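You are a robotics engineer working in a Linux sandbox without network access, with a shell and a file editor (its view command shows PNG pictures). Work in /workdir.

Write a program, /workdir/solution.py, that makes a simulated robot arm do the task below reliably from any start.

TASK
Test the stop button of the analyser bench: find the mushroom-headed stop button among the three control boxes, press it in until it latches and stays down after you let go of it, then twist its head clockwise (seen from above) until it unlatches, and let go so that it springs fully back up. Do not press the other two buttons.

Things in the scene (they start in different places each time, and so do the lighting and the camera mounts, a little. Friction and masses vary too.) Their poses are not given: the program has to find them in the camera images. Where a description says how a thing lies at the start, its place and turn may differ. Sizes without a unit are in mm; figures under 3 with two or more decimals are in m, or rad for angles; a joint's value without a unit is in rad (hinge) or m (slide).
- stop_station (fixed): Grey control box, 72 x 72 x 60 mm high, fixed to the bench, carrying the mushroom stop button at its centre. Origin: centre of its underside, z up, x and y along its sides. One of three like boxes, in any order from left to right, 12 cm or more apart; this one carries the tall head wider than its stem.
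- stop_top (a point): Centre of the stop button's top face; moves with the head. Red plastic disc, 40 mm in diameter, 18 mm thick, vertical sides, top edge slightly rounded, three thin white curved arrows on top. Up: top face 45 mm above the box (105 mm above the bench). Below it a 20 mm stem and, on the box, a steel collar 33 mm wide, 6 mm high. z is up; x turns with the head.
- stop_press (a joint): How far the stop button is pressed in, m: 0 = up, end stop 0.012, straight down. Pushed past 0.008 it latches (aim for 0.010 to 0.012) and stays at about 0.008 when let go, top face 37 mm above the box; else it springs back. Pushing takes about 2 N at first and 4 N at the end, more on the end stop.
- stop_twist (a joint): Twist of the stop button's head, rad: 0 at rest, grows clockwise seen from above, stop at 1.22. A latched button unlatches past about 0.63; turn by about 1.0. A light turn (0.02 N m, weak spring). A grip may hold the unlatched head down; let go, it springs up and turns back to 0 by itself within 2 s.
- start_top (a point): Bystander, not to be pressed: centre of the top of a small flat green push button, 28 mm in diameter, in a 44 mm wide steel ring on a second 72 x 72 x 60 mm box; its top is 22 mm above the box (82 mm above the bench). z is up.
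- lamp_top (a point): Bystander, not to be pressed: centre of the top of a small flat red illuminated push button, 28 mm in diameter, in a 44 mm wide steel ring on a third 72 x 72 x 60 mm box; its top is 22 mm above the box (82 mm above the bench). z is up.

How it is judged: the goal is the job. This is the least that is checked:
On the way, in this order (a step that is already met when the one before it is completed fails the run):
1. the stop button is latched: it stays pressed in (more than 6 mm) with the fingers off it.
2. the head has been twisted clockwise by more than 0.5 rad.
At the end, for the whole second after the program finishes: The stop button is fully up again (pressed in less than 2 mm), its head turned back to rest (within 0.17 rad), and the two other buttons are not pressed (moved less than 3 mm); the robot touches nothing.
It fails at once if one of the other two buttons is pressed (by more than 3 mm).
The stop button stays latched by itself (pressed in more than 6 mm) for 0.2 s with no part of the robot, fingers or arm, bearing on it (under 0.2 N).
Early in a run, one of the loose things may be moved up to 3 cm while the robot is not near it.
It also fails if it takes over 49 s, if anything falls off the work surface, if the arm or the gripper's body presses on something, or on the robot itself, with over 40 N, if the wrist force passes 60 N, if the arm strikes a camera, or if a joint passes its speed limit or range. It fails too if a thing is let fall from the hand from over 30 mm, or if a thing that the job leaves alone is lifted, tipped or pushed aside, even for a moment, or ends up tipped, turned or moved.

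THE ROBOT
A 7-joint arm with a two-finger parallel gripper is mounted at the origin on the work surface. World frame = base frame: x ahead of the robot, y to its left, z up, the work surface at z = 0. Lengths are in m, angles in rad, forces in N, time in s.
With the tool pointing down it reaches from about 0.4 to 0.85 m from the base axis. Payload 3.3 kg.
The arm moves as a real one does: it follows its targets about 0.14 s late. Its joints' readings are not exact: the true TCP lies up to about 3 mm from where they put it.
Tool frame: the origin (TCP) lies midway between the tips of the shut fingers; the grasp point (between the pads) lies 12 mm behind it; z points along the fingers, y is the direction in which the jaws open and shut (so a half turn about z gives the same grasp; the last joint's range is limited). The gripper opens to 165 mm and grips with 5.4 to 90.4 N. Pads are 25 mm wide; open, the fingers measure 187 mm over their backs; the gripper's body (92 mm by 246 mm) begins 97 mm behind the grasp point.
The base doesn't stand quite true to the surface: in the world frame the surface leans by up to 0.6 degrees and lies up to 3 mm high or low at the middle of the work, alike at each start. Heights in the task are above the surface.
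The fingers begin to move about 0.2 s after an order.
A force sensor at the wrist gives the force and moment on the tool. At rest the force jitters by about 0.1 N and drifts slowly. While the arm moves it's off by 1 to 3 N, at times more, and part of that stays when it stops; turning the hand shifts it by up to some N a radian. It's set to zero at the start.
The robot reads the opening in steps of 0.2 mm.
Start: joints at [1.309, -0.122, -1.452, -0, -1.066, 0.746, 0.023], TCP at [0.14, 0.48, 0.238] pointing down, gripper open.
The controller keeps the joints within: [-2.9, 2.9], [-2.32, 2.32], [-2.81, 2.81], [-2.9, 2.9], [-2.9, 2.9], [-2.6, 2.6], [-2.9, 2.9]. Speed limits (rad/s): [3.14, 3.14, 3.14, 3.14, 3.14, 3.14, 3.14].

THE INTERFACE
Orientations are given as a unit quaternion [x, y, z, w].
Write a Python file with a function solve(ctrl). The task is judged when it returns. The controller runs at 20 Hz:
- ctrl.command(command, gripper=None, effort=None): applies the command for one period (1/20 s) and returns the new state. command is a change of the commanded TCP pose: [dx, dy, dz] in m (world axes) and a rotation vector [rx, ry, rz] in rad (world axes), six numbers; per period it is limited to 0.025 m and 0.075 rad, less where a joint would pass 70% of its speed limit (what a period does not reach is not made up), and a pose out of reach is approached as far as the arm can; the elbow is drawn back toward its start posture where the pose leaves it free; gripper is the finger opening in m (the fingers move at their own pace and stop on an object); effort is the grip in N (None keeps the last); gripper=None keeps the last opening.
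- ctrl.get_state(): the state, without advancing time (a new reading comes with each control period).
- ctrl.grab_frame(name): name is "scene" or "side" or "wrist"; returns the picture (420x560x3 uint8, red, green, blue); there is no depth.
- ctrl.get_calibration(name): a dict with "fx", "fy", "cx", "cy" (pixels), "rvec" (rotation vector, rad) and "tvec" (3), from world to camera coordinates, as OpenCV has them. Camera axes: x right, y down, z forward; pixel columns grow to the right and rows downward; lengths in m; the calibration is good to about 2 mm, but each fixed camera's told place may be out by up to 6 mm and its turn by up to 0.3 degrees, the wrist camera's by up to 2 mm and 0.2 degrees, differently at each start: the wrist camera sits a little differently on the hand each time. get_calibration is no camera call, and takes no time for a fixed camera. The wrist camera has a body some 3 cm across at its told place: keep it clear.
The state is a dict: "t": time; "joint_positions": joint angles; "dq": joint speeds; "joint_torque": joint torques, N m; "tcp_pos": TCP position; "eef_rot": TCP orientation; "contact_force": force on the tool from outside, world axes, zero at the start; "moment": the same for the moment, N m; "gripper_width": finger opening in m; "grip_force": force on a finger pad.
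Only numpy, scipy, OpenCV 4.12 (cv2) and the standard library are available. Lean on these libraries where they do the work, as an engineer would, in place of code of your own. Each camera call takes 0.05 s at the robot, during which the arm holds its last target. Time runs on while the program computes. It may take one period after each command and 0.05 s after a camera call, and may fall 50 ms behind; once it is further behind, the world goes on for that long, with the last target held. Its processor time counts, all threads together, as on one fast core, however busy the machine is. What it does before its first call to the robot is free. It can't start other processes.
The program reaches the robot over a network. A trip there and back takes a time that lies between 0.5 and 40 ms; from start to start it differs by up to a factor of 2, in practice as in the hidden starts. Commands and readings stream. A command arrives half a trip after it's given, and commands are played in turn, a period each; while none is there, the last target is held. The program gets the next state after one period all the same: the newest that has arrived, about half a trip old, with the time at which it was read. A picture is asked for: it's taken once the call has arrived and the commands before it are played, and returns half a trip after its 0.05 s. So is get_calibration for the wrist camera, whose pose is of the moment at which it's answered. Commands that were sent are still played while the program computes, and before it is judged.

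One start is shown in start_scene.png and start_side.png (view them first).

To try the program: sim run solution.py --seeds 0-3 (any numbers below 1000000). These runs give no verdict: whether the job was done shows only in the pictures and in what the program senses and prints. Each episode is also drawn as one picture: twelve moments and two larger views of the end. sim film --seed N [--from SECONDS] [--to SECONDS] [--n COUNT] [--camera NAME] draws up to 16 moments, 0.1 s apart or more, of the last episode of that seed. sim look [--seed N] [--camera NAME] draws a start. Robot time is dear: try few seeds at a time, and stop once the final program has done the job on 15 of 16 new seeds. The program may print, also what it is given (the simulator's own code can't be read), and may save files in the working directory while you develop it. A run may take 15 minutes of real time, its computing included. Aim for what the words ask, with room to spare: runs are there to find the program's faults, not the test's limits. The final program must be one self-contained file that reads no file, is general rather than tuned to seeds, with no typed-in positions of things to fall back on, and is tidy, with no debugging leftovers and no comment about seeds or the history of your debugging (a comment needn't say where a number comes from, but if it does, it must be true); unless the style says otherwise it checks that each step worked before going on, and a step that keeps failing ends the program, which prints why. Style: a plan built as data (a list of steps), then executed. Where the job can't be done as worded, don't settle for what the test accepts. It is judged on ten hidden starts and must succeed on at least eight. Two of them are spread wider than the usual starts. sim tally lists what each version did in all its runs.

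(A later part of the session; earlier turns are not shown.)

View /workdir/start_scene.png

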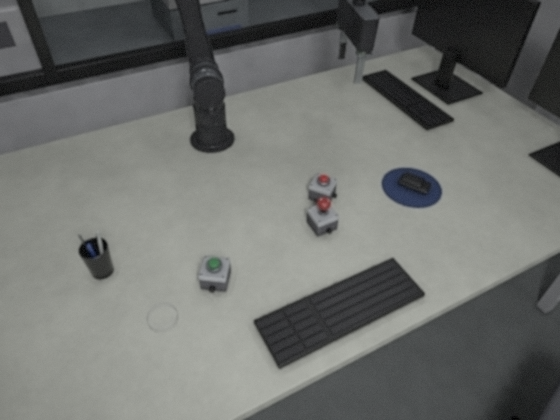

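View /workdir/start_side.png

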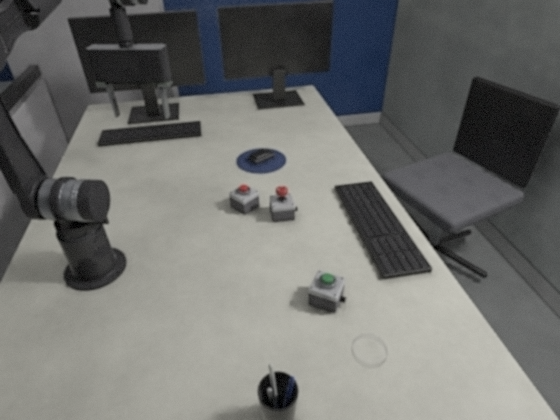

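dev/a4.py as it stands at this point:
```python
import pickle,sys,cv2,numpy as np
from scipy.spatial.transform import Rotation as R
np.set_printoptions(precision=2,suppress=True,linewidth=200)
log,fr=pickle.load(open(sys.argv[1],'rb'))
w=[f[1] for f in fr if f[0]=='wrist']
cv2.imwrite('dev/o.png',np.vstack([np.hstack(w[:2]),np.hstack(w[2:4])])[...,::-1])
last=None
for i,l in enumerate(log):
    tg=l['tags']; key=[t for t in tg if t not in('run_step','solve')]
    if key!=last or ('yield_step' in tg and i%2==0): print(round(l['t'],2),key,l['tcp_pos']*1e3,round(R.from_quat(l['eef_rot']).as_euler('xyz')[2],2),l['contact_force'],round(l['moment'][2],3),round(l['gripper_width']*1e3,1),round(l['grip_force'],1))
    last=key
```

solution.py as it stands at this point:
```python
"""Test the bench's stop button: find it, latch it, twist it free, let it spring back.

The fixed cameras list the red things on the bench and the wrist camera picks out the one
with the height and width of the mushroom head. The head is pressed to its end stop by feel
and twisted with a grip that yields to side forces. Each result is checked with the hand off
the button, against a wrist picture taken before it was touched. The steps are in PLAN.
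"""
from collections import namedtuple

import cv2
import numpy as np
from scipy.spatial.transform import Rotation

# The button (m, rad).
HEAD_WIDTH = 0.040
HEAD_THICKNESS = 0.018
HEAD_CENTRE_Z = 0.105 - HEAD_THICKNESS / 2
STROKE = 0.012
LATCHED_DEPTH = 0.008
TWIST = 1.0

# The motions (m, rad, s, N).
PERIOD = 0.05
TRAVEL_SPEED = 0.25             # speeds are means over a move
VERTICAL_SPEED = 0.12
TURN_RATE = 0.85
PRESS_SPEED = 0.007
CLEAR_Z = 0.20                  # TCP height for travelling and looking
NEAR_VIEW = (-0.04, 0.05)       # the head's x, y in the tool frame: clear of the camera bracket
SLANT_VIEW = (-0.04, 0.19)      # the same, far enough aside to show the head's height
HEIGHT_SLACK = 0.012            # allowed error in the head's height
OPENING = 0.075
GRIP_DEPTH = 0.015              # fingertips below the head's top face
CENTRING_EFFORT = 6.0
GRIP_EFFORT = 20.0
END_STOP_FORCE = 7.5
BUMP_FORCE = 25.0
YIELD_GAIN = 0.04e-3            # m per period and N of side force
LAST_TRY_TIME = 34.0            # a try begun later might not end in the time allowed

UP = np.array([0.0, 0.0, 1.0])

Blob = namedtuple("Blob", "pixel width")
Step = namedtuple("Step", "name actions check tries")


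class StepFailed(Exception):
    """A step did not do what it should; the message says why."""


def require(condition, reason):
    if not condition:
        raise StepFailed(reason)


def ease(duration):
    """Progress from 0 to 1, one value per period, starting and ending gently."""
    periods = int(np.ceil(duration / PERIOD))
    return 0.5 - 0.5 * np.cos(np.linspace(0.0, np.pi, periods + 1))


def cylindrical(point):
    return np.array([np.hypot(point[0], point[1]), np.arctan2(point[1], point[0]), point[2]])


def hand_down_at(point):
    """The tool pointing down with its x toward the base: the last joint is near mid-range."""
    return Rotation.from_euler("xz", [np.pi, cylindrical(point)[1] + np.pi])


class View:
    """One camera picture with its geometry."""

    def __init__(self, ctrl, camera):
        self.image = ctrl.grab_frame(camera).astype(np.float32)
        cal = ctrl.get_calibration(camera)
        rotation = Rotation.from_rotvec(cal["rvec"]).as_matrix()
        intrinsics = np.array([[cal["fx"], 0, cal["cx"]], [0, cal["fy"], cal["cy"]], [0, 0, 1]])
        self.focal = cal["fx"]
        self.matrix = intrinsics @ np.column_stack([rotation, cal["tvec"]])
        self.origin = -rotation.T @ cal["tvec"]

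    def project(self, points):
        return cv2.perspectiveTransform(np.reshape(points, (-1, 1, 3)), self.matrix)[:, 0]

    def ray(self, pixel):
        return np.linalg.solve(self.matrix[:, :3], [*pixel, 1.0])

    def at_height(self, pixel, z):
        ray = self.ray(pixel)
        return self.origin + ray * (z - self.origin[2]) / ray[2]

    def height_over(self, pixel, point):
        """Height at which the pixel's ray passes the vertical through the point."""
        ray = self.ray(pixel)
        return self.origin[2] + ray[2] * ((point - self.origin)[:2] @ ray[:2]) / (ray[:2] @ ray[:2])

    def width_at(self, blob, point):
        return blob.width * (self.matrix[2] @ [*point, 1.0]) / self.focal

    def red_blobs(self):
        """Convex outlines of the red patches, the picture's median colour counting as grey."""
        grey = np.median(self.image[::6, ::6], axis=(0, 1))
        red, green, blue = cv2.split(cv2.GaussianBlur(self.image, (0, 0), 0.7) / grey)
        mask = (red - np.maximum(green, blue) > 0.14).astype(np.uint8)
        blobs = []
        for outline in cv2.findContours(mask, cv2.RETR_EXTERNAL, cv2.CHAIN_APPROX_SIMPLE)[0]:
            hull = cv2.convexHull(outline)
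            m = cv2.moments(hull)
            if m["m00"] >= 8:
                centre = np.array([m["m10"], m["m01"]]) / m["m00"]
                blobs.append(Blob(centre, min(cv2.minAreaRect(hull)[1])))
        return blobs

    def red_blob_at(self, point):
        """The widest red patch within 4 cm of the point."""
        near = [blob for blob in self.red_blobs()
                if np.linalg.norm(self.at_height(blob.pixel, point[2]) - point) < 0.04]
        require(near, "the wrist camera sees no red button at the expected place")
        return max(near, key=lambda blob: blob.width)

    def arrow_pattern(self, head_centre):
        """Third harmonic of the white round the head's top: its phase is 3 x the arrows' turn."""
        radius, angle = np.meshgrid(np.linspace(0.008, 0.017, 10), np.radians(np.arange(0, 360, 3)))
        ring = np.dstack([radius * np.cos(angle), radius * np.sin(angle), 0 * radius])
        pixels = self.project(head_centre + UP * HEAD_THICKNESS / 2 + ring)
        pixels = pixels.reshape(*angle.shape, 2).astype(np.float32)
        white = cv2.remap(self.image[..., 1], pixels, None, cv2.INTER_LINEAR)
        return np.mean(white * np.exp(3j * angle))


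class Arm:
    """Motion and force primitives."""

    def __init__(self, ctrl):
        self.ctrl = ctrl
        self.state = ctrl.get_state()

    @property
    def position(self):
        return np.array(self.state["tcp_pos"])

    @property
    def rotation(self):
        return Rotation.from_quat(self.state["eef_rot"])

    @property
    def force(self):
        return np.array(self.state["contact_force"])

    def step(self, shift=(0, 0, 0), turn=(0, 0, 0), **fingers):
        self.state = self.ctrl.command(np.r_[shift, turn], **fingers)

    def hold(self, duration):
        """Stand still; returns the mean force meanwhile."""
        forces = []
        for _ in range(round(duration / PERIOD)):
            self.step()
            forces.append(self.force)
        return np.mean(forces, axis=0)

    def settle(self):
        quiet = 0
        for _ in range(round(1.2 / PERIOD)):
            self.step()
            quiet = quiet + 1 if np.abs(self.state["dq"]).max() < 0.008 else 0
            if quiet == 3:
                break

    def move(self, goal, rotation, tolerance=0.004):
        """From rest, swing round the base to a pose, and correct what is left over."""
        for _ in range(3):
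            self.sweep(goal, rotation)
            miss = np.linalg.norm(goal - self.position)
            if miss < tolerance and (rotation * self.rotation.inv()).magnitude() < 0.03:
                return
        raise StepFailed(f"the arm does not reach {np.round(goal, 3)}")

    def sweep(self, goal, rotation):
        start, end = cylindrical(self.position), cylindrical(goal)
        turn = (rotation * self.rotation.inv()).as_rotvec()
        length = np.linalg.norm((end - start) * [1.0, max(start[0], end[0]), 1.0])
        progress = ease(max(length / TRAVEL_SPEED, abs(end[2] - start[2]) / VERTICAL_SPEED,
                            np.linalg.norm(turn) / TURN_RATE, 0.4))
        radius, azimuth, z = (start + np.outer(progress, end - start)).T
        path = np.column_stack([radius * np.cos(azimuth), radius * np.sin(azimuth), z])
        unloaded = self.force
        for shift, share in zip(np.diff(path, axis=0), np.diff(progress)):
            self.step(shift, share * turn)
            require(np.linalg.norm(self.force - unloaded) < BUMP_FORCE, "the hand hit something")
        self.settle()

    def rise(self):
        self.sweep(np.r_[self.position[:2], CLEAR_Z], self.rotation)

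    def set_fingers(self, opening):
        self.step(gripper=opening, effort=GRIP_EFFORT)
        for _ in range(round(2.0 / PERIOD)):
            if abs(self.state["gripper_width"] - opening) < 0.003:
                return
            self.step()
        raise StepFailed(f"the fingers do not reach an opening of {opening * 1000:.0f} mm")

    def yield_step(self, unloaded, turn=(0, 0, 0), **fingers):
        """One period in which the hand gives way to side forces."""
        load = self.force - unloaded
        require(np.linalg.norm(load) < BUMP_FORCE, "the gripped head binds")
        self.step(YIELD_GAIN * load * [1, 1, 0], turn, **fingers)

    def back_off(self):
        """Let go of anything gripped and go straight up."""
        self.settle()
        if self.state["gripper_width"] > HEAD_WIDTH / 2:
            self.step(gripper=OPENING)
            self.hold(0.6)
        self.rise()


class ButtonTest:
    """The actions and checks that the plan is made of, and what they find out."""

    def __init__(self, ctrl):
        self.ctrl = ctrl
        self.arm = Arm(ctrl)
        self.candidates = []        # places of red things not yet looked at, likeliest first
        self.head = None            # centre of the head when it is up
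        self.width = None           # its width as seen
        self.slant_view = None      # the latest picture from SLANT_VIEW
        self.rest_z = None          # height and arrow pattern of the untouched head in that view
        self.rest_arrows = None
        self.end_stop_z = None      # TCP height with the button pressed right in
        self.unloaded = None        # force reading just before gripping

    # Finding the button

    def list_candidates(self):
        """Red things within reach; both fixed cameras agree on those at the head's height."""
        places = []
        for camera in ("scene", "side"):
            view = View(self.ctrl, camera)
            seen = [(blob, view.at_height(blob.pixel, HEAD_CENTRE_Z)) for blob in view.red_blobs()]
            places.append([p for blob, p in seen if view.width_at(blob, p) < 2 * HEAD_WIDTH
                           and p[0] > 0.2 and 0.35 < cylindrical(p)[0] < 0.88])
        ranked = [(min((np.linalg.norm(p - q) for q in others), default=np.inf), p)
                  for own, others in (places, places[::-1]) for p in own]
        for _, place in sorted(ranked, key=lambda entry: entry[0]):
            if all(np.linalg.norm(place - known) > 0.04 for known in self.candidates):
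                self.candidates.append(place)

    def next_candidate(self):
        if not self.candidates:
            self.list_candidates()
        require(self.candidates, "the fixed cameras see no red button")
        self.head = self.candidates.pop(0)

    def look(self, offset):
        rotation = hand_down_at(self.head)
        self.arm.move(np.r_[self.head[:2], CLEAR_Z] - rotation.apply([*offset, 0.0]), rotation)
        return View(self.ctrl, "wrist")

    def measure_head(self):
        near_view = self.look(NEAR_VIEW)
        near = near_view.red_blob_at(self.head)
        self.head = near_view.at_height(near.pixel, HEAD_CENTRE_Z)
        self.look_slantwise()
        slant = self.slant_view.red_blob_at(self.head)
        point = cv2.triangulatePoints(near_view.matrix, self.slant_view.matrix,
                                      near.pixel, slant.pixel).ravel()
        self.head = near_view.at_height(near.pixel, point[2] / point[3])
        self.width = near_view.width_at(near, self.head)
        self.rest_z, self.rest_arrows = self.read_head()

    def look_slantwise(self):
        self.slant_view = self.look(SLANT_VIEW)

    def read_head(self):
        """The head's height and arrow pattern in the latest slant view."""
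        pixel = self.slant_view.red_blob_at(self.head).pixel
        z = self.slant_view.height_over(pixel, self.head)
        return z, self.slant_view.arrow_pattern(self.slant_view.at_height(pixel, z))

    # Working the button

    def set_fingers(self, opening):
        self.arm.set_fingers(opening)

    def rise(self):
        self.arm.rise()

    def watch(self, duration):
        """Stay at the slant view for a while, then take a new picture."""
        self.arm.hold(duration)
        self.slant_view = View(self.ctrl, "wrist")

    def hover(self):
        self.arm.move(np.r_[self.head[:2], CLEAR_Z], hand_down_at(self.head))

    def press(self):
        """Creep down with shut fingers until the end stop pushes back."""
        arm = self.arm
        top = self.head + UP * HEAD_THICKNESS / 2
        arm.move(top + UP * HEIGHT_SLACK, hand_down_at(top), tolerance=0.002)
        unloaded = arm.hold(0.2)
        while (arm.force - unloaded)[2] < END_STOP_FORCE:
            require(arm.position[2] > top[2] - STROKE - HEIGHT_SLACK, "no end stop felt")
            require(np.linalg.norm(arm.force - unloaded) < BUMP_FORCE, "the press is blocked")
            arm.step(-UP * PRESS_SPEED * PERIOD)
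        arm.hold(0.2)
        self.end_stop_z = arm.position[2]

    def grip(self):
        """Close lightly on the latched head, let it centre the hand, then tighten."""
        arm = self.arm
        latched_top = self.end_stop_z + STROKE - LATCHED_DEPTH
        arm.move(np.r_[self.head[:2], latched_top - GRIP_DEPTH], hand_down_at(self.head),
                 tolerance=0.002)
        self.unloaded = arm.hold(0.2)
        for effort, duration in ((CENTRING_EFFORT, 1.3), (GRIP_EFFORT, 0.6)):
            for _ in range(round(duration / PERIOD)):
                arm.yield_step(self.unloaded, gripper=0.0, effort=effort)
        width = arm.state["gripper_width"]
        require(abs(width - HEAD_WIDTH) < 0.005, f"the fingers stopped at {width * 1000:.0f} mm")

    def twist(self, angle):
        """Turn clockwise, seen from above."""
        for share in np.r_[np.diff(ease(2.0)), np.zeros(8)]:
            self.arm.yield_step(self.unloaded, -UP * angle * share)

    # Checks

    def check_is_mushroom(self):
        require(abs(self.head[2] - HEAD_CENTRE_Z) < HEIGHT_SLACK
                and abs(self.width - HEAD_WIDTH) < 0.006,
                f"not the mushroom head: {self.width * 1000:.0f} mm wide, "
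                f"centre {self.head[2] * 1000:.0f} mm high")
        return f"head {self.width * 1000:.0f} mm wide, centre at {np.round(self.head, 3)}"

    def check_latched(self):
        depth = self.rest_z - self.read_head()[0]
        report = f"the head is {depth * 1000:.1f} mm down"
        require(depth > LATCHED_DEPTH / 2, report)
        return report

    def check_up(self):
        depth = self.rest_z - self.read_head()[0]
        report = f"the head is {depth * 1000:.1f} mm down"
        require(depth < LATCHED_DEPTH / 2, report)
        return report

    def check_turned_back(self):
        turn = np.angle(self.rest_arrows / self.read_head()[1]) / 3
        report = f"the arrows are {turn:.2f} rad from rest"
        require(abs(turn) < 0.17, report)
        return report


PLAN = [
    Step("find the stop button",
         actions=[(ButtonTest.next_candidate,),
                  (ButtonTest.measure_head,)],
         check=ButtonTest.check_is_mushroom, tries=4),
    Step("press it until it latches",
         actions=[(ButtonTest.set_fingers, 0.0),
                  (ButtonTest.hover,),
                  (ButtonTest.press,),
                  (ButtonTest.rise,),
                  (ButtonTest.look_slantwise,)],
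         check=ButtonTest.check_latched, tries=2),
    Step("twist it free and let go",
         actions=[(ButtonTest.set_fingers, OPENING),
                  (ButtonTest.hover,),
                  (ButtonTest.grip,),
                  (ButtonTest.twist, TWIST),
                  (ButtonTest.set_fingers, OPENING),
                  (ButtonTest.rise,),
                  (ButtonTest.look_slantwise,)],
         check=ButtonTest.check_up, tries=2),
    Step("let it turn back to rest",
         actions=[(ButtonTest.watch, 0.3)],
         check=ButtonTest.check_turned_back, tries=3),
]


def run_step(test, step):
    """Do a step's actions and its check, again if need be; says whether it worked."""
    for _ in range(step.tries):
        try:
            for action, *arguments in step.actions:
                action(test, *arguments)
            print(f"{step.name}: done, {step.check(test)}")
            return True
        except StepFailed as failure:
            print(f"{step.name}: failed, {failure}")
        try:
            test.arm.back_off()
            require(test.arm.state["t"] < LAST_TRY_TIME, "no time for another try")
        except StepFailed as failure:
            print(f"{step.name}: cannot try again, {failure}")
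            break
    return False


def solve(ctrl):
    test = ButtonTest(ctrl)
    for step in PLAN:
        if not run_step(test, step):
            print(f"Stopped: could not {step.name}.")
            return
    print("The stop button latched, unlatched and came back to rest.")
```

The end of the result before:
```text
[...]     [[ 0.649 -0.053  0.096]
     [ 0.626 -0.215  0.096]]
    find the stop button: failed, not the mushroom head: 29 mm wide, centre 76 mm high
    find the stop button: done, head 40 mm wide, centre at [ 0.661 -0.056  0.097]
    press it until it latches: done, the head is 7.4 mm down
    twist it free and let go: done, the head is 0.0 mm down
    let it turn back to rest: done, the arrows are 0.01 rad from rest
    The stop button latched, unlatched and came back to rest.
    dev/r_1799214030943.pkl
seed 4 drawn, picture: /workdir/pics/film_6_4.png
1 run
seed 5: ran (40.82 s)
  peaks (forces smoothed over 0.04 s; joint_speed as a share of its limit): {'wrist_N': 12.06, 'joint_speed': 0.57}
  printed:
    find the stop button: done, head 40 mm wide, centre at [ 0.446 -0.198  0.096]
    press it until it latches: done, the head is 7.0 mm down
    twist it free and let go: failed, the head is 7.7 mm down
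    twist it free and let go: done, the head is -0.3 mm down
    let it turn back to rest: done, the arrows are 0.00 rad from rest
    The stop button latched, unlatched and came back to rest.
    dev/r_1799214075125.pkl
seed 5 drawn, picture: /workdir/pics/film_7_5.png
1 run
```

```bash
cd /workdir; python3 dev/a4.py dev/r_1799214030943.pkl | grep -E "grip|twist" | awk 'NR%2==0'; python3 dev/a4.py dev/r_1799214075125.pkl | grep -vE "yield"
```

View /workdir/pics/film_7_5.png

```text
23.67 ['settle', 'sweep', 'move', 'grip'] [663.26 -59.68  86.32] 3.05 [-0.41  0.56 -0.92] 0.007 74.9 0.0
24.22 ['yield_step', 'grip'] [664.32 -59.54  84.09] 3.05 [-0.14  0.8   0.12] 0.012 74.9 0.0
24.42 ['yield_step', 'grip'] [664.38 -59.52  83.89] 3.05 [-0.1   0.89  0.05] 0.009 69.2 0.0
24.62 ['yield_step', 'grip'] [664.48 -56.71  83.8 ] 3.05 [0.41 4.08 1.54] -0.04 39.2 6.0
24.82 ['yield_step', 'grip'] [664.44 -56.78  83.74] 3.05 [0.7  6.2  3.21] -0.019 39.2 6.0
25.02 ['yield_step', 'grip'] [664.44 -56.74  83.71] 3.05 [0.52 5.74 3.27] -0.032 39.2 6.0
25.22 ['yield_step', 'grip'] [664.45 -56.7   83.6 ] 3.05 [0.47 5.87 3.34] -0.012 39.2 6.0
25.42 ['yield_step', 'grip'] [664.45 -56.65  83.35] 3.05 [0.38 5.21 3.29] -0.007 39.2 6.0
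25.62 ['yield_step', 'grip'] [664.43 -56.56  83.2 ] 3.05 [0.64 4.13 3.2 ] -0.01 39.0 20.0
25.82 ['yield_step', 'grip'] [664.41 -56.49  83.35] 3.05 [1.16 2.57 3.18] -0.007 39.0 20.0
26.02 ['yield_step', 'grip'] [664.42 -56.4   83.6 ] 3.05 [0.81 1.18 3.25] -0.0 39.0 20.0
26.22 ['yield_step', 'twist'] [664.43 -56.39  83.67] 3.05 [0.62 0.47 3.09] 0.029 39.0 20.0
26.42 ['yield_step', 'twist'] [664.42 -56.56  83.67] 3.02 [0.34 0.03 3.16] 0.028 39.0 20.0
26.62 ['yield_step', 'twist'] [664.36 -56.98  83.64] 2.94 [0.29 0.61 3.47] 0.021 39.0 20.0
26.82 ['yield_step', 'twist'] [664.21 -57.58  83.6 ] 2.83 [0.45 0.32 2.96] 0.048 39.0 20.0
27.02 ['yield_step', 'twist'] [663.92 -58.18  83.56] 2.69 [ 0.26 -1.17  3.09] 0.04 39.0 20.0
27.22 ['yield_step', 'twist'] [663.51 -58.85  83.59] 2.53 [ 0.6  -0.78  3.44] 0.057 39.0 20.0
27.42 ['yield_step', 'twist'] [663.   -59.38  83.62] 2.38 [ 0.07 -2.46  2.74] 0.061 39.0 20.0
27.62 ['yield_step', 'twist'] [662.48 -59.87  83.61] 2.25 [-0.08 -3.07  3.05] 0.055 39.0 20.0
27.82 ['yield_step', 'twist'] [662.06 -60.25  83.48] 2.14 [-0.08 -2.09  3.7 ] 0.059 39.0 20.0
28.02 ['yield_step', 'twist'] [661.78 -60.43  83.39] 2.07 [-0.65 -1.97  3.24] 0.052 39.0 20.0
28.22 ['yield_step', 'twist'] [661.69 -60.4   83.3 ] 2.05 [-2.07 -3.63  2.94] 0.065 39.0 20.0
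28.42 ['yield_step', 'twist'] [661.69 -60.46  83.25] 2.05 [-1.89 -2.91  3.21] 0.07 39.0 20.0
0.15 ['sweep', 'move', 'look', 'measure_head'] [138.66 479.64 235.87] -1.85 [-0.13 -0.29  0.08] 0.022 165.3 0.0
3.85 ['settle', 'sweep', 'move', 'look', 'measure_head'] [ 386.26 -226.7   202.83] 2.72 [ 0.46 -1.4  -0.3 ] 0.013 165.3 0.0
4.16 ['sweep', 'move', 'look', 'look_slantwise', 'measure_head'] [ 386.08 -227.18  202.64] 2.72 [ 0.72 -0.74 -0.18] 0.002 165.3 0.0
4.76 ['settle', 'sweep', 'move', 'look', 'look_slantwise'] [ 335.52 -348.74  198.84] 2.72 [-0.47 -2.17 -0.13] 0.029 165.3 0.0
5.91 ['set_fingers', 'set_fingers'] [ 331.3  -354.77  199.93] 2.72 [ 0.83 -0.78  0.09] 0.021 165.3 0.0
6.81 ['sweep', 'move', 'hover'] [ 331.03 -355.04  199.94] 2.72 [ 1.03 -0.62 -0.03] 0.046 0.8 0.0
7.61 ['settle', 'sweep', 'move', 'hover'] [ 444.01 -206.24  200.02] 2.73 [ 1.88  0.67 -0.16] 0.02 0.5 0.0
8.31 ['sweep', 'move', 'press'] [ 446.38 -199.36  200.01] 2.72 [ 0.72 -0.59 -0.1 ] 0.027 0.5 0.0
9.01 ['settle', 'sweep', 'move', 'press'] [ 445.35 -198.37  121.  ] 2.72 [ 0.57 -0.71 -1.18] 0.013 0.5 0.0
9.36 ['hold', 'press'] [ 446.29 -198.45  117.29] 2.72 [ 1.11 -0.45  0.27] 0.03 0.5 0.0
9.56 ['press', 'main'] [ 446.21 -198.35  117.11] 2.72 [ 0.93 -0.63  0.34] 0.045 0.5 0.0
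13.06 ['hold', 'press'] [ 446.24 -198.24   94.13] 2.72 [-0.41  0.84 10.75] 0.035 0.5 5.4
13.26 ['sweep', 'rise', 'rise'] [ 446.27 -198.25   94.1 ] 2.72 [-0.9   1.08 11.84] 0.035 0.5 5.9
14.16 ['settle', 'sweep', 'rise', 'rise'] [ 446.38 -198.35  195.23] 2.72 [ 0.45 -0.68  0.93] 0.025 0.5 0.0
14.46 ['sweep', 'move', 'look', 'look_slantwise'] [ 445.85 -198.12  198.26] 2.72 [ 0.86 -0.66 -0.27] 0.03 0.5 0.0
15.26 ['settle', 'sweep', 'move', 'look', 'look_slantwise'] [ 337.56 -352.66  199.68] 2.71 [-1.51 -2.33 -0.26] 0.024 0.5 0.0
15.76 ['set_fingers', 'set_fingers'] [ 332.25 -355.12  200.25] 2.72 [ 0.71 -0.6  -0.31] 0.022 0.5 0.0
16.31 ['sweep', 'move', 'hover'] [ 332.5  -355.62  200.24] 2.72 [ 0.82 -0.9  -0.15] 0.027 74.1 0.0
17.11 ['settle', 'sweep', 'move', 'hover'] [ 443.97 -205.74  201.35] 2.73 [ 2.08  1.28 -0.01] 0.039 74.9 0.0
17.61 ['sweep', 'move', 'grip'] [ 444.71 -198.8   200.08] 2.72 [ 0.86 -0.75 -0.26] 0.028 74.9 0.0
18.61 ['settle', 'sweep', 'move', 'grip'] [ 445.88 -198.22   85.76] 2.72 [ 0.9  -0.66 -0.7 ] 0.039 74.9 0.0
18.91 ['hold', 'grip'] [ 446.63 -198.52   83.27] 2.72 [ 0.78 -0.74  0.13] 0.027 74.9 0.0
23.41 ['set_fingers', 'set_fingers'] [ 445.93 -199.22   82.66] 2.37 [-0.62 -2.5   3.03] 0.071 39.0 20.0
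23.81 ['sweep', 'rise', 'rise'] [ 447.15 -197.18   82.59] 2.38 [ 1.34 -0.4  -0.11] 0.049 74.0 0.0
24.81 ['settle', 'sweep', 'rise', 'rise'] [ 446.32 -200.    197.69] 2.37 [ 1.09 -1.21  0.79] 0.059 74.9 0.0
25.11 ['sweep', 'move', 'look', 'look_slantwise'] [ 445.7  -199.73  200.34] 2.37 [ 1.11 -0.96 -0.24] 0.049 74.9 0.0
25.91 ['settle', 'sweep', 'move', 'look', 'look_slantwise'] [ 337.37 -353.53  201.24] 2.7 [-1.13 -2.47 -0.2 ] 0.035 74.9 0.0
26.82 ['settle', 'back_off'] [ 333.03 -355.    200.14] 2.73 [ 0.69 -0.62  0.09] 0.04 74.9 0.0
26.97 ['back_off', 'main'] [ 332.98 -354.95  200.12] 2.73 [ 0.85 -0.6  -0.05] 0.041 74.9 0.0
27.02 ['hold', 'back_off'] [ 332.93 -354.99  200.12] 2.73 [ 0.97 -0.48 -0.06] 0.035 74.9 0.0
27.62 ['sweep', 'rise', 'back_off'] [ 332.15 -355.72  200.1 ] 2.72 [ 0.73 -0.86 -0.02] 0.037 74.9 0.0
28.02 ['settle', 'sweep', 'rise', 'back_off'] [ 332.17 -355.75  200.09] 2.72 [ 0.77 -0.79  0.06] 0.036 74.9 0.0
28.17 ['set_fingers', 'set_fingers'] [ 332.17 -355.75  200.09] 2.72 [ 0.78 -0.82 -0.11] 0.037 74.9 0.0
28.22 ['sweep', 'move', 'hover'] [ 332.17 -355.76  200.08] 2.72 [ 0.73 -0.63  0.02] 0.023 74.9 0.0
29.02 ['settle', 'sweep', 'move', 'hover'] [ 443.3  -204.92  199.64] 2.73 [ 1.84  1.51 -0.2 ] 0.027 74.9 0.0
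29.57 ['sweep', 'move', 'grip'] [ 444.78 -198.24  199.69] 2.72 [ 0.75 -0.83  0.09] 0.034 74.9 0.0
30.57 ['settle', 'sweep', 'move', 'grip'] [ 446.33 -198.42   86.19] 2.72 [ 1.02 -0.44 -0.5 ] 0.038 74.9 0.0
30.87 ['hold', 'grip'] [ 447.07 -198.72   83.7 ] 2.72 [ 0.7  -0.4   0.09] 0.019 74.9 0.0
35.37 ['set_fingers', 'set_fingers'] [ 443.99 -200.77   83.09] 1.72 [-3.03 -1.97  3.24] 0.087 39.0 20.0
35.77 ['sweep', 'rise', 'rise'] [ 447.8  -197.26   83.12] 1.73 [ 0.41 -1.15 -0.37] 0.042 74.0 0.0
36.77 ['settle', 'sweep', 'rise', 'rise'] [ 445.21 -200.31  197.51] 1.72 [ 0.48 -1.39  0.48] 0.046 74.9 0.0
37.12 ['sweep', 'move', 'look', 'look_slantwise'] [ 444.65 -200.07  200.23] 1.72 [ 0.54 -1.38 -0.17] 0.05 74.9 0.0
38.32 ['settle', 'sweep', 'move', 'look', 'look_slantwise'] [ 332.86 -355.38  200.18] 2.7 [ 0.61 -1.84 -0.31] 0.041 74.9 0.0
39.22 ['hold', 'watch'] [ 333.03 -355.19  200.33] 2.73 [ 0.66 -0.79 -0.11] 0.019 74.9 0.0
```

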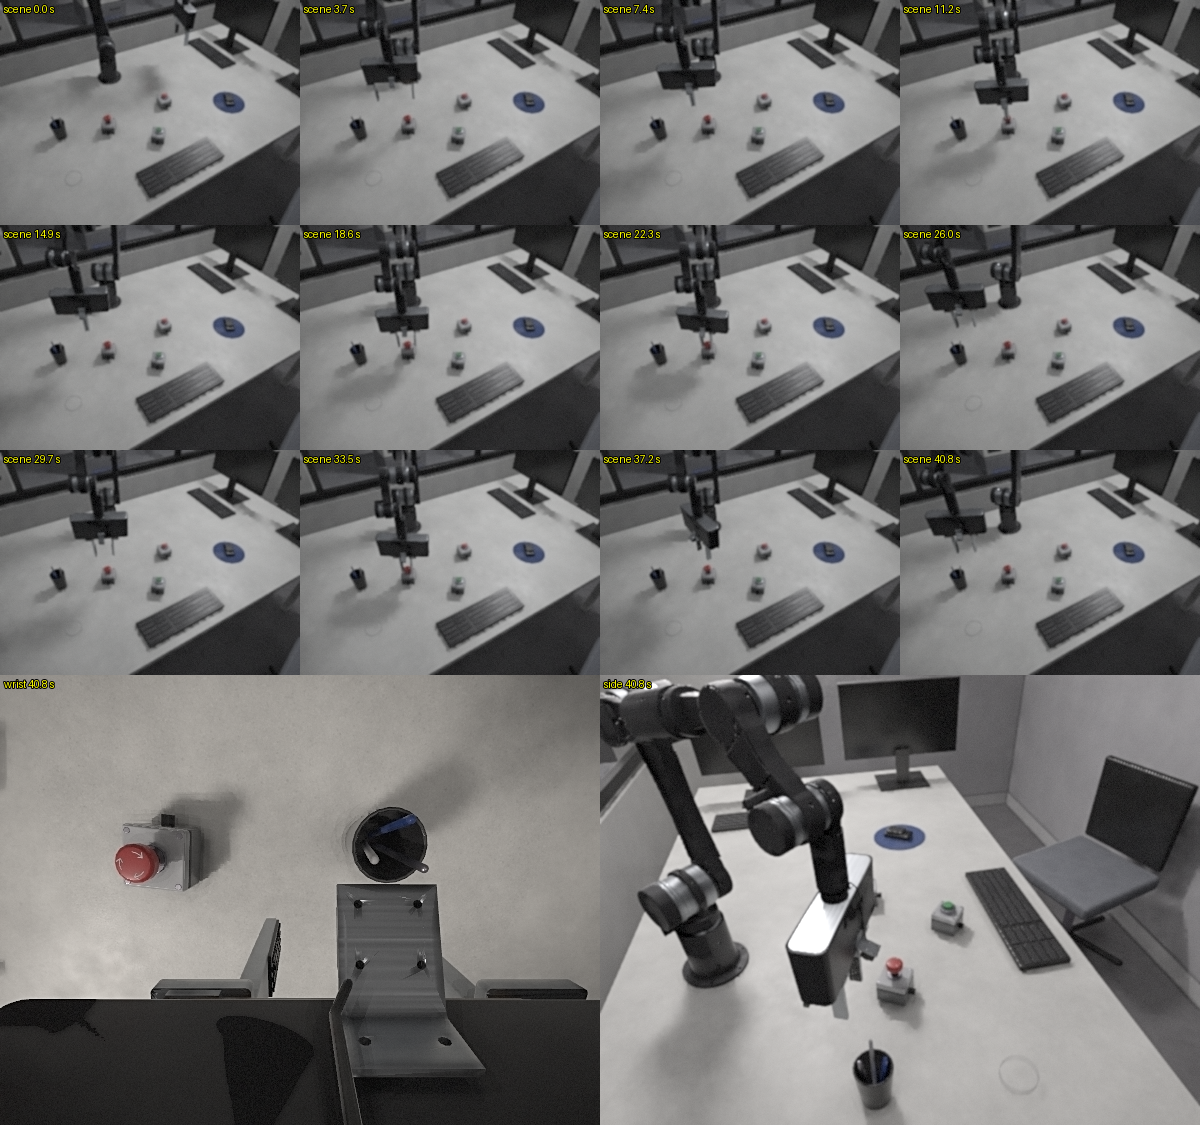

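```bash
cd /workdir; python3 - <<'E'
s=open('solution.py').read()
def rep(a,b):
    global s
    assert s.count(a)==1,a
    s=s.replace(a,b)
rep("require(depth > LATCHED_DEPTH / 2, report)","require(depth > SEEN_LATCHED, report)")
rep("require(depth < LATCHED_DEPTH / 2, report)","require(depth < SEEN_UP, report)")
rep("require(abs(turn) < 0.17, report)","require(abs(turn) < SEEN_AT_REST, report)")
rep("\nUP = np.array","""
# What the wrist camera must show (m, rad).
SEEN_LATCHED = 0.005
SEEN_UP = 0.002
SEEN_AT_REST = 0.17

UP = np.array""")
open('solution.py','w').write(s)
E
sim run solution.py --seeds 100-103
```

```text
seed 100: ran (29.21 s)
  peaks (forces smoothed over 0.04 s; joint_speed as a share of its limit): {'wrist_N': 11.12, 'joint_speed': 0.55}
  printed:
    find the stop button: done, head 40 mm wide, centre at [ 0.529 -0.225  0.098]
    press it until it latches: done, the head is 7.5 mm down
    twist it free and let go: done, the head is -0.4 mm down
    let it turn back to rest: done, the arrows are 0.01 rad from rest
    The stop button latched, unlatched and came back to rest.
seed 101: ran (30.62 s)
  peaks (forces smoothed over 0.04 s; joint_speed as a share of its limit): {'wrist_N': 10.57, 'joint_speed': 0.52}
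  printed:
    find the stop button: done, head 39 mm wide, centre at [ 0.639 -0.256  0.098]
    press it until it latches: done, the head is 7.2 mm down
    twist it free and let go: done, the head is -0.2 mm down
    let it turn back to rest: done, the arrows are -0.01 rad from rest
    The stop button latched, unlatched and came back to rest.
seed 102: ran (27.06 s)
  peaks (forces smoothed over 0.04 s; joint_speed as a share of its limit): {'wrist_N': 10.76, 'joint_speed': 0.54}
  printed:
    find the stop button: done, head 41 mm wide, centre at [0.535 0.302 0.098]
    press it until it latches: done, the head is 8.3 mm down
    twist it free and let go: done, the head is 0.2 mm down
    let it turn back to rest: done, the arrows are 0.00 rad from rest
    The stop button latched, unlatched and came back to rest.
seed 103: ran (29.42 s)
  peaks (forces smoothed over 0.04 s; joint_speed as a share of its limit): {'wrist_N': 11.25, 'joint_speed': 0.55}
  printed:
    find the stop button: done, head 39 mm wide, centre at [ 0.528 -0.249  0.097]
    press it until it latches: done, the head is 8.2 mm down
    twist it free and let go: done, the head is -0.0 mm down
    let it turn back to rest: done, the arrows are 0.00 rad from rest
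    The stop button latched, unlatched and came back to rest.
seed 100 drawn, picture: /workdir/pics/film_11_100.png
seed 101 drawn, picture: /workdir/pics/film_11_101.png
seed 102 drawn, picture: /workdir/pics/film_11_102.png
seed 103 drawn, picture: /workdir/pics/film_11_103.png
4 run
```

```bash
cd /workdir; sim run solution.py --seeds 104-109
```

View /workdir/pics/film_11_101.png

```text
seed 104: ran (28.97 s)
  peaks (forces smoothed over 0.04 s; joint_speed as a share of its limit): {'wrist_N': 11.09, 'joint_speed': 0.53}
  printed:
    find the stop button: done, head 41 mm wide, centre at [0.665 0.008 0.099]
    press it until it latches: done, the head is 7.6 mm down
    twist it free and let go: done, the head is -0.0 mm down
    let it turn back to rest: done, the arrows are 0.01 rad from rest
    The stop button latched, unlatched and came back to rest.
seed 105: ran (27.82 s)
  peaks (forces smoothed over 0.04 s; joint_speed as a share of its limit): {'wrist_N': 11.84, 'joint_speed': 0.55}
  printed:
    find the stop button: done, head 40 mm wide, centre at [0.549 0.201 0.101]
    press it until it latches: done, the head is 8.1 mm down
    twist it free and let go: done, the head is 0.1 mm down
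    let it turn back to rest: done, the arrows are 0.01 rad from rest
    The stop button latched, unlatched and came back to rest.
seed 106: ran (28.82 s)
  peaks (forces smoothed over 0.04 s; joint_speed as a share of its limit): {'wrist_N': 10.73, 'joint_speed': 0.56}
  printed:
    find the stop button: done, head 39 mm wide, centre at [ 0.431 -0.32   0.099]
    press it until it latches: done, the head is 7.6 mm down
    twist it free and let go: done, the head is -0.0 mm down
    let it turn back to rest: done, the arrows are 0.02 rad from rest
    The stop button latched, unlatched and came back to rest.
seed 107: ran (28.32 s)
  peaks (forces smoothed over 0.04 s; joint_speed as a share of its limit): {'wrist_N': 10.93, 'joint_speed': 0.59}
  printed:
    find the stop button: done, head 40 mm wide, centre at [ 0.363 -0.24   0.097]
    press it until it latches: done, the head is 7.8 mm down
    twist it free and let go: done, the head is -0.6 mm down
    let it turn back to rest: done, the arrows are -0.00 rad from rest
    The stop button latched, unlatched and came back to rest.
seed 108: ran (33.32 s)
  peaks (forces smoothed over 0.04 s; joint_speed as a share of its limit): {'wrist_N': 10.9, 'joint_speed': 0.55}
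  printed:
    find the stop button: failed, not the mushroom head: 28 mm wide, centre 79 mm high
    find the stop button: done, head 40 mm wide, centre at [ 0.497 -0.305  0.096]
    press it until it latches: done, the head is 7.3 mm down
    twist it free and let go: done, the head is -0.6 mm down
    let it turn back to rest: done, the arrows are 0.02 rad from rest
    The stop button latched, unlatched and came back to rest.
seed 109: ran (29.12 s)
  peaks (forces smoothed over 0.04 s; joint_speed as a share of its limit): {'wrist_N': 10.22, 'joint_speed': 0.55}
  printed:
    find the stop button: done, head 40 mm wide, centre at [ 0.528 -0.242  0.097]
    press it until it latches: done, the head is 7.7 mm down
    twist it free and let go: done, the head is 0.2 mm down
    let it turn back to rest: done, the arrows are 0.02 rad from rest
    The stop button latched, unlatched and came back to rest.
seed 104 drawn, picture: /workdir/pics/film_17_104.png
seed 105 drawn, picture: /workdir/pics/film_17_105.png
seed 106 drawn, picture: /workdir/pics/film_17_106.png
seed 107 drawn, picture: /workdir/pics/film_17_107.png
seed 108 drawn, picture: /workdir/pics/film_17_108.png
seed 109 drawn, picture: /workdir/pics/film_17_109.png
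6 run
```

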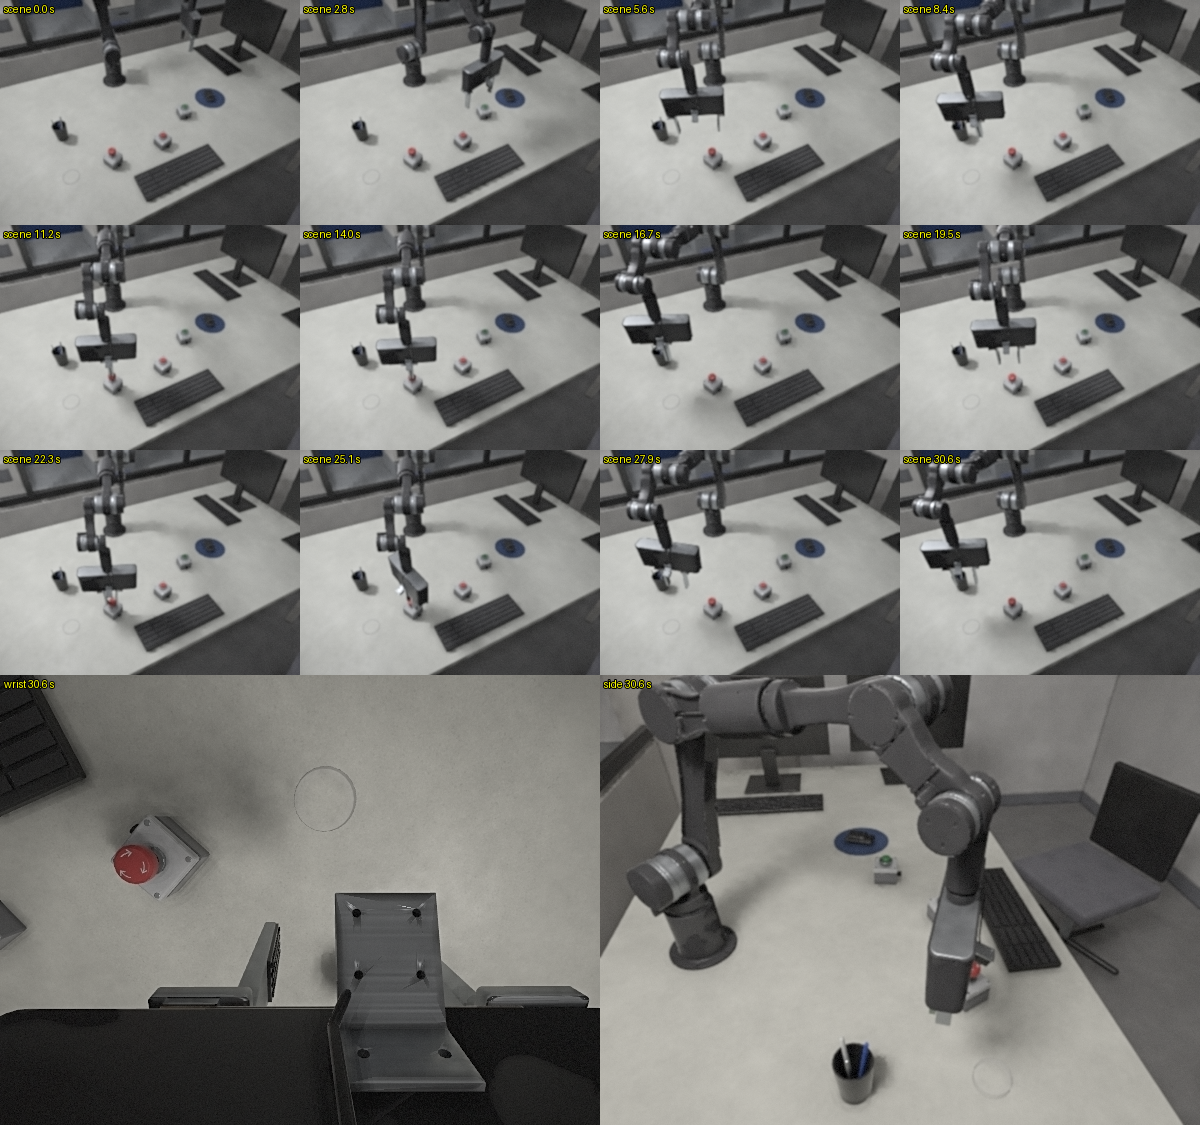

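View /workdir/pics/film_17_106.png

View /workdir/pics/film_17_107.png

```bash
cd /workdir; sim run solution.py --seeds 110-115
```

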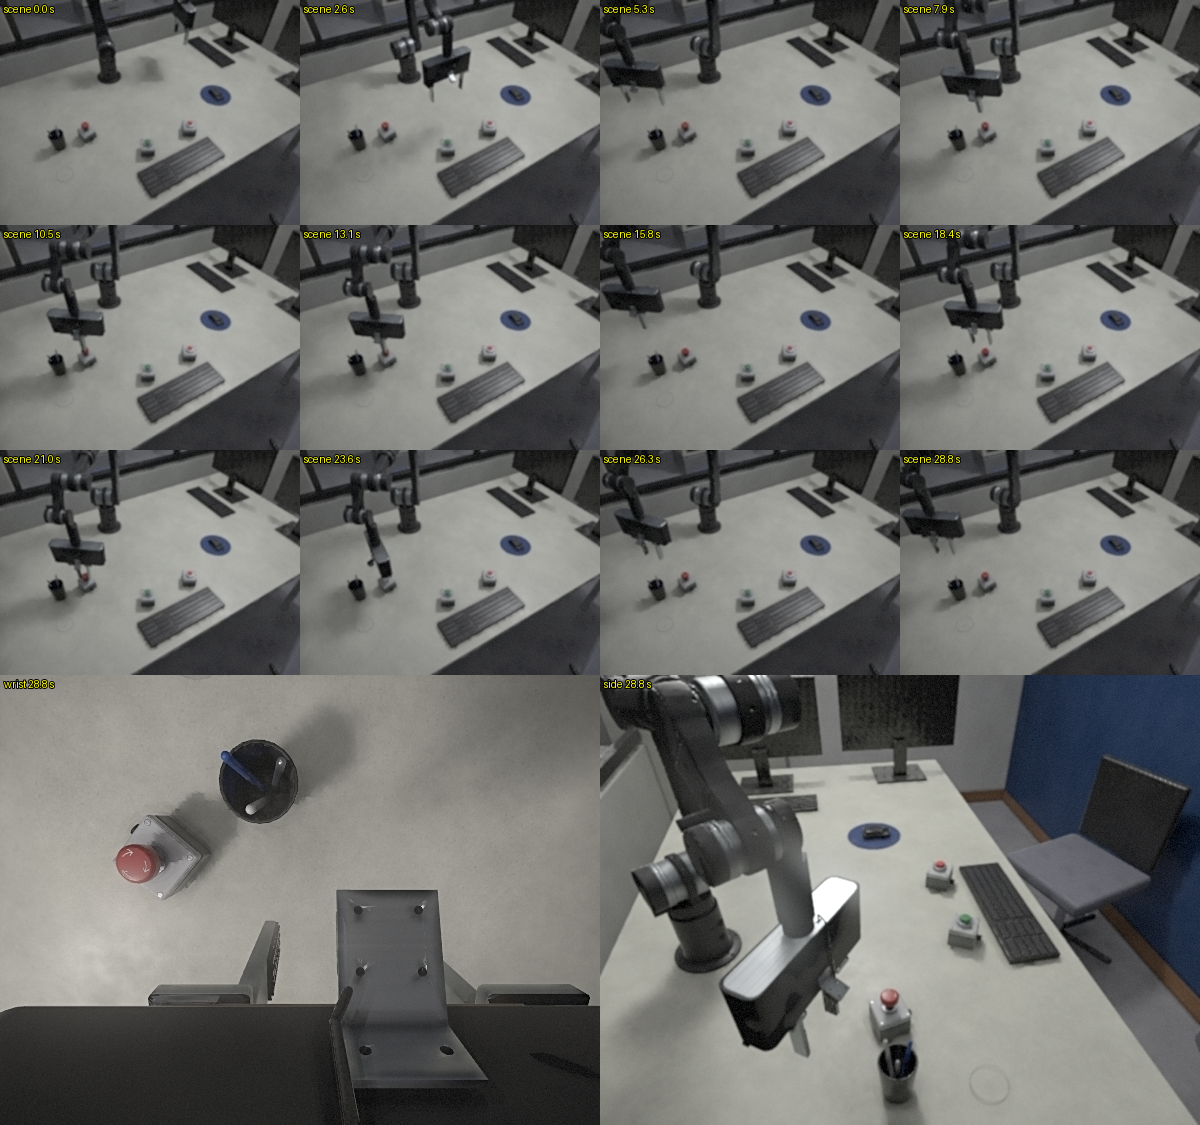

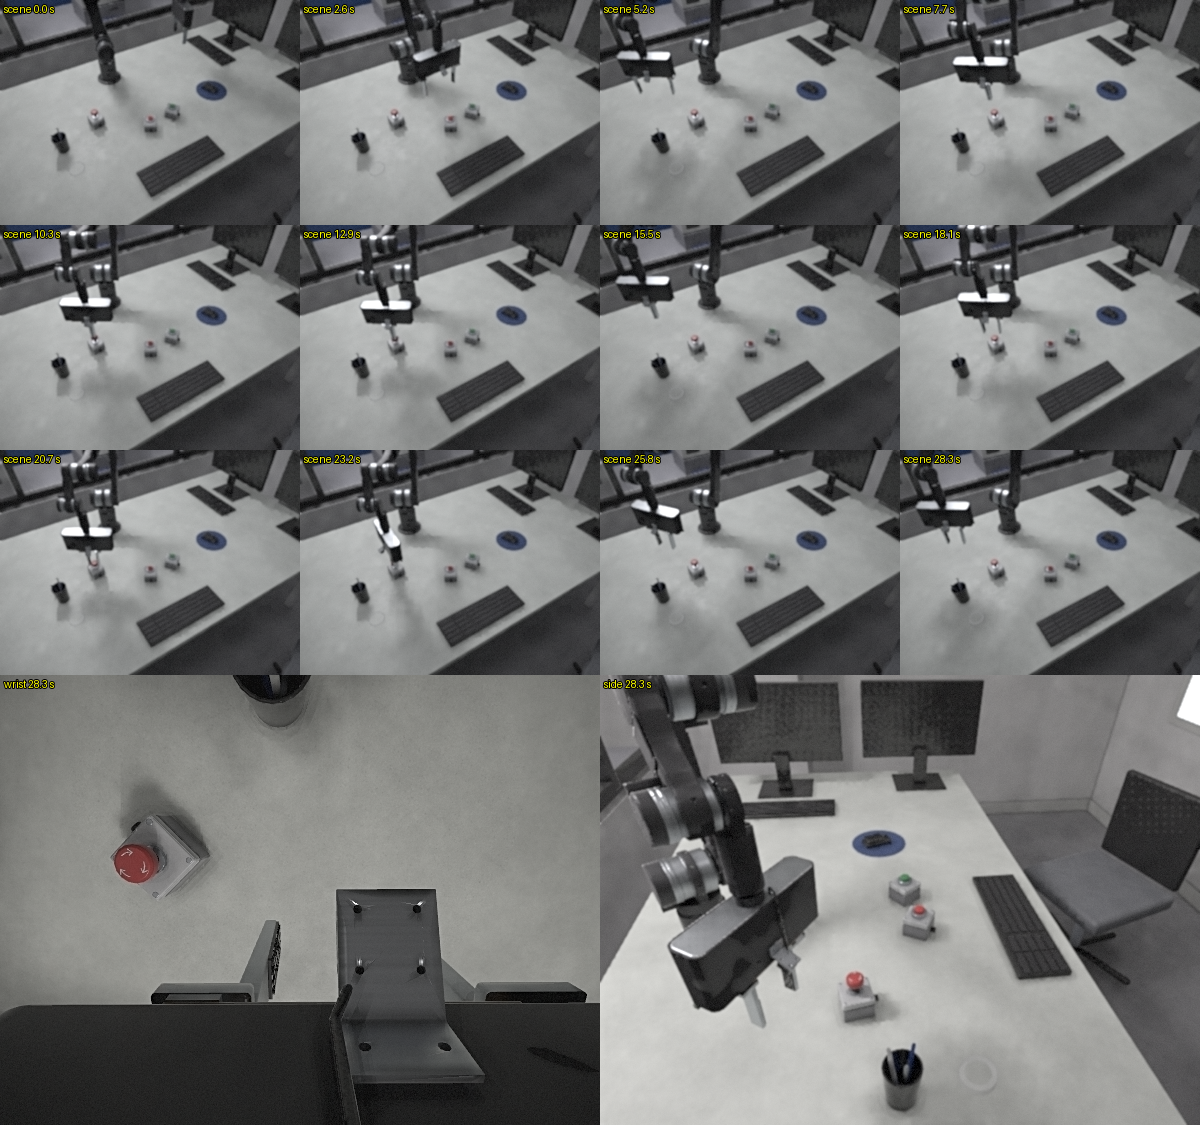

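```text
seed 110: ran (29.57 s)
  peaks (forces smoothed over 0.04 s; joint_speed as a share of its limit): {'wrist_N': 9.92, 'joint_speed': 0.54}
  printed:
    find the stop button: done, head 40 mm wide, centre at [ 0.533 -0.279  0.097]
    press it until it latches: done, the head is 7.9 mm down
    twist it free and let go: done, the head is -0.2 mm down
    let it turn back to rest: done, the arrows are -0.01 rad from rest
    The stop button latched, unlatched and came back to rest.
seed 111: ran (28.72 s)
  peaks (forces smoothed over 0.04 s; joint_speed as a share of its limit): {'wrist_N': 10.96, 'joint_speed': 0.55}
  printed:
    find the stop button: done, head 39 mm wide, centre at [ 0.415 -0.364  0.097]
    press it until it latches: done, the head is 7.8 mm down
    twist it free and let go: done, the head is -0.6 mm down
    let it turn back to rest: done, the arrows are 0.03 rad from rest
    The stop button latched, unlatched and came back to rest.
seed 112: ran (28.51 s)
  peaks (forces smoothed over 0.04 s; joint_speed as a share of its limit): {'wrist_N': 10.62, 'joint_speed': 0.56}
  printed:
    find the stop button: done, head 41 mm wide, centre at [ 0.513 -0.026  0.099]
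    press it until it latches: done, the head is 8.2 mm down
    twist it free and let go: done, the head is -0.0 mm down
    let it turn back to rest: done, the arrows are 0.00 rad from rest
    The stop button latched, unlatched and came back to rest.
seed 113: ran (27.27 s)
  peaks (forces smoothed over 0.04 s; joint_speed as a share of its limit): {'wrist_N': 11.72, 'joint_speed': 0.52}
  printed:
    find the stop button: done, head 42 mm wide, centre at [0.611 0.312 0.099]
    press it until it latches: done, the head is 8.2 mm down
    twist it free and let go: done, the head is 0.0 mm down
    let it turn back to rest: done, the arrows are -0.01 rad from rest
    The stop button latched, unlatched and came back to rest.
seed 114: ran (27.62 s)
  peaks (forces smoothed over 0.04 s; joint_speed as a share of its limit): {'wrist_N': 11.0, 'joint_speed': 0.55}
  printed:
    find the stop button: done, head 40 mm wide, centre at [0.531 0.149 0.1  ]
    press it until it latches: done, the head is 8.2 mm down
    twist it free and let go: done, the head is 0.2 mm down
    let it turn back to rest: done, the arrows are 0.02 rad from rest
    The stop button latched, unlatched and came back to rest.
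seed 115: ran (26.57 s)
  peaks (forces smoothed over 0.04 s; joint_speed as a share of its limit): {'wrist_N': 10.23, 'joint_speed': 0.59}
  printed:
    find the stop button: done, head 40 mm wide, centre at [0.353 0.241 0.098]
    press it until it latches: done, the head is 8.1 mm down
    twist it free and let go: done, the head is 0.2 mm down
    let it turn back to rest: done, the arrows are 0.01 rad from rest
    The stop button latched, unlatched and came back to rest.
seed 110 drawn, picture: /workdir/pics/film_23_110.png
seed 111 drawn, picture: /workdir/pics/film_23_111.png
seed 112 drawn, picture: /workdir/pics/film_23_112.png
seed 113 drawn, picture: /workdir/pics/film_23_113.png
seed 114 drawn, picture: /workdir/pics/film_23_114.png
seed 115 drawn, picture: /workdir/pics/film_23_115.png
6 run
```

View /workdir/pics/film_23_111.png

```bash
cd /workdir; sim tally; python3 -m pyflakes solution.py 2>&1 | head -5; grep -n -i -E "seed|debug|pickle|open\(" solution.py; sed -n 1,50p solution.py
```

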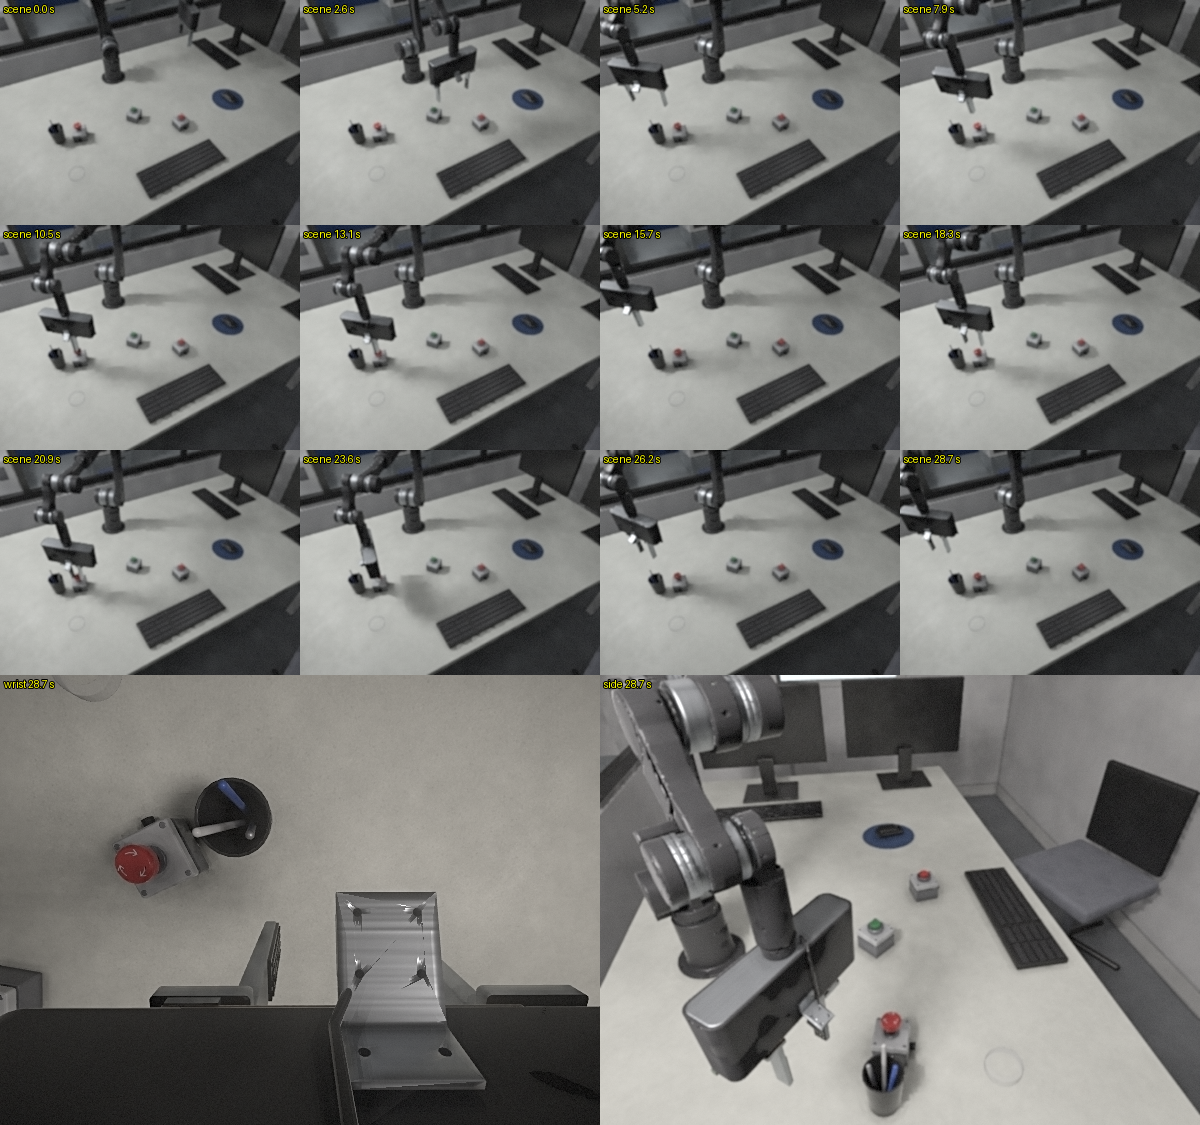

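```text
version 1, dev/probe.py: 2 runs, on seeds 1-2; peak wrist force 0 N, highest fall 0 mm, largest shift of a thing to be left alone 0 mm
version 2, dev/probe2.py: 1 runs, on seeds 1; peak wrist force 13 N, highest fall 0 mm, largest shift of a thing to be left alone 0 mm
version 3, dev/logged.py: 2 runs, on seeds 2-3; peak wrist force 11 N, highest fall 0 mm, largest shift of a thing to be left alone 0 mm
version 4, dev/f1.py: 1 runs, on seeds 4; peak wrist force 11 N, highest fall 0 mm, largest shift of a thing to be left alone 0 mm
version 5, dev/f2.py: 1 runs, on seeds 5; peak wrist force 12 N, highest fall 0 mm, largest shift of a thing to be left alone 0 mm
version 6, solution.py as it stands: 16 runs, on seeds 100-115; peak wrist force 12 N, highest fall 0 mm, largest shift of a thing to be left alone 0 mm
"""Test the bench's stop button: find it, latch it, twist it free, let it spring back.

The fixed cameras list the red things on the bench and the wrist camera picks out the one
with the height and width of the mushroom head. The head is pressed to its end stop by feel
and twisted with a grip that yields to side forces. Each result is checked with the hand off
the button, against a wrist picture taken before it was touched. The steps are in PLAN.
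"""
from collections import namedtuple

import cv2
import numpy as np
from scipy.spatial.transform import Rotation

# The button (m, rad).
HEAD_WIDTH = 0.040
HEAD_THICKNESS = 0.018
HEAD_CENTRE_Z = 0.105 - HEAD_THICKNESS / 2
STROKE = 0.012
LATCHED_DEPTH = 0.008
TWIST = 1.0

# The motions (m, rad, s, N).
PERIOD = 0.05
TRAVEL_SPEED = 0.25             # speeds are means over a move
VERTICAL_SPEED = 0.12
TURN_RATE = 0.85
PRESS_SPEED = 0.007
CLEAR_Z = 0.20                  # TCP height for travelling and looking
NEAR_VIEW = (-0.04, 0.05)       # the head's x, y in the tool frame: clear of the camera bracket
SLANT_VIEW = (-0.04, 0.19)      # the same, far enough aside to show the head's height
HEIGHT_SLACK = 0.012            # allowed error in the head's height
OPENING = 0.075
GRIP_DEPTH = 0.015              # fingertips below the head's top face
CENTRING_EFFORT = 6.0
GRIP_EFFORT = 20.0
END_STOP_FORCE = 7.5
BUMP_FORCE = 25.0
YIELD_GAIN = 0.04e-3            # m per period and N of side force
LAST_TRY_TIME = 34.0            # a try begun later might not end in the time allowed

# What the wrist camera must show (m, rad).
SEEN_LATCHED = 0.005
SEEN_UP = 0.002
SEEN_AT_REST = 0.17

UP = np.array([0.0, 0.0, 1.0])

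Blob = namedtuple("Blob", "pixel width")
Step = namedtuple("Step", "name actions check tries")
```

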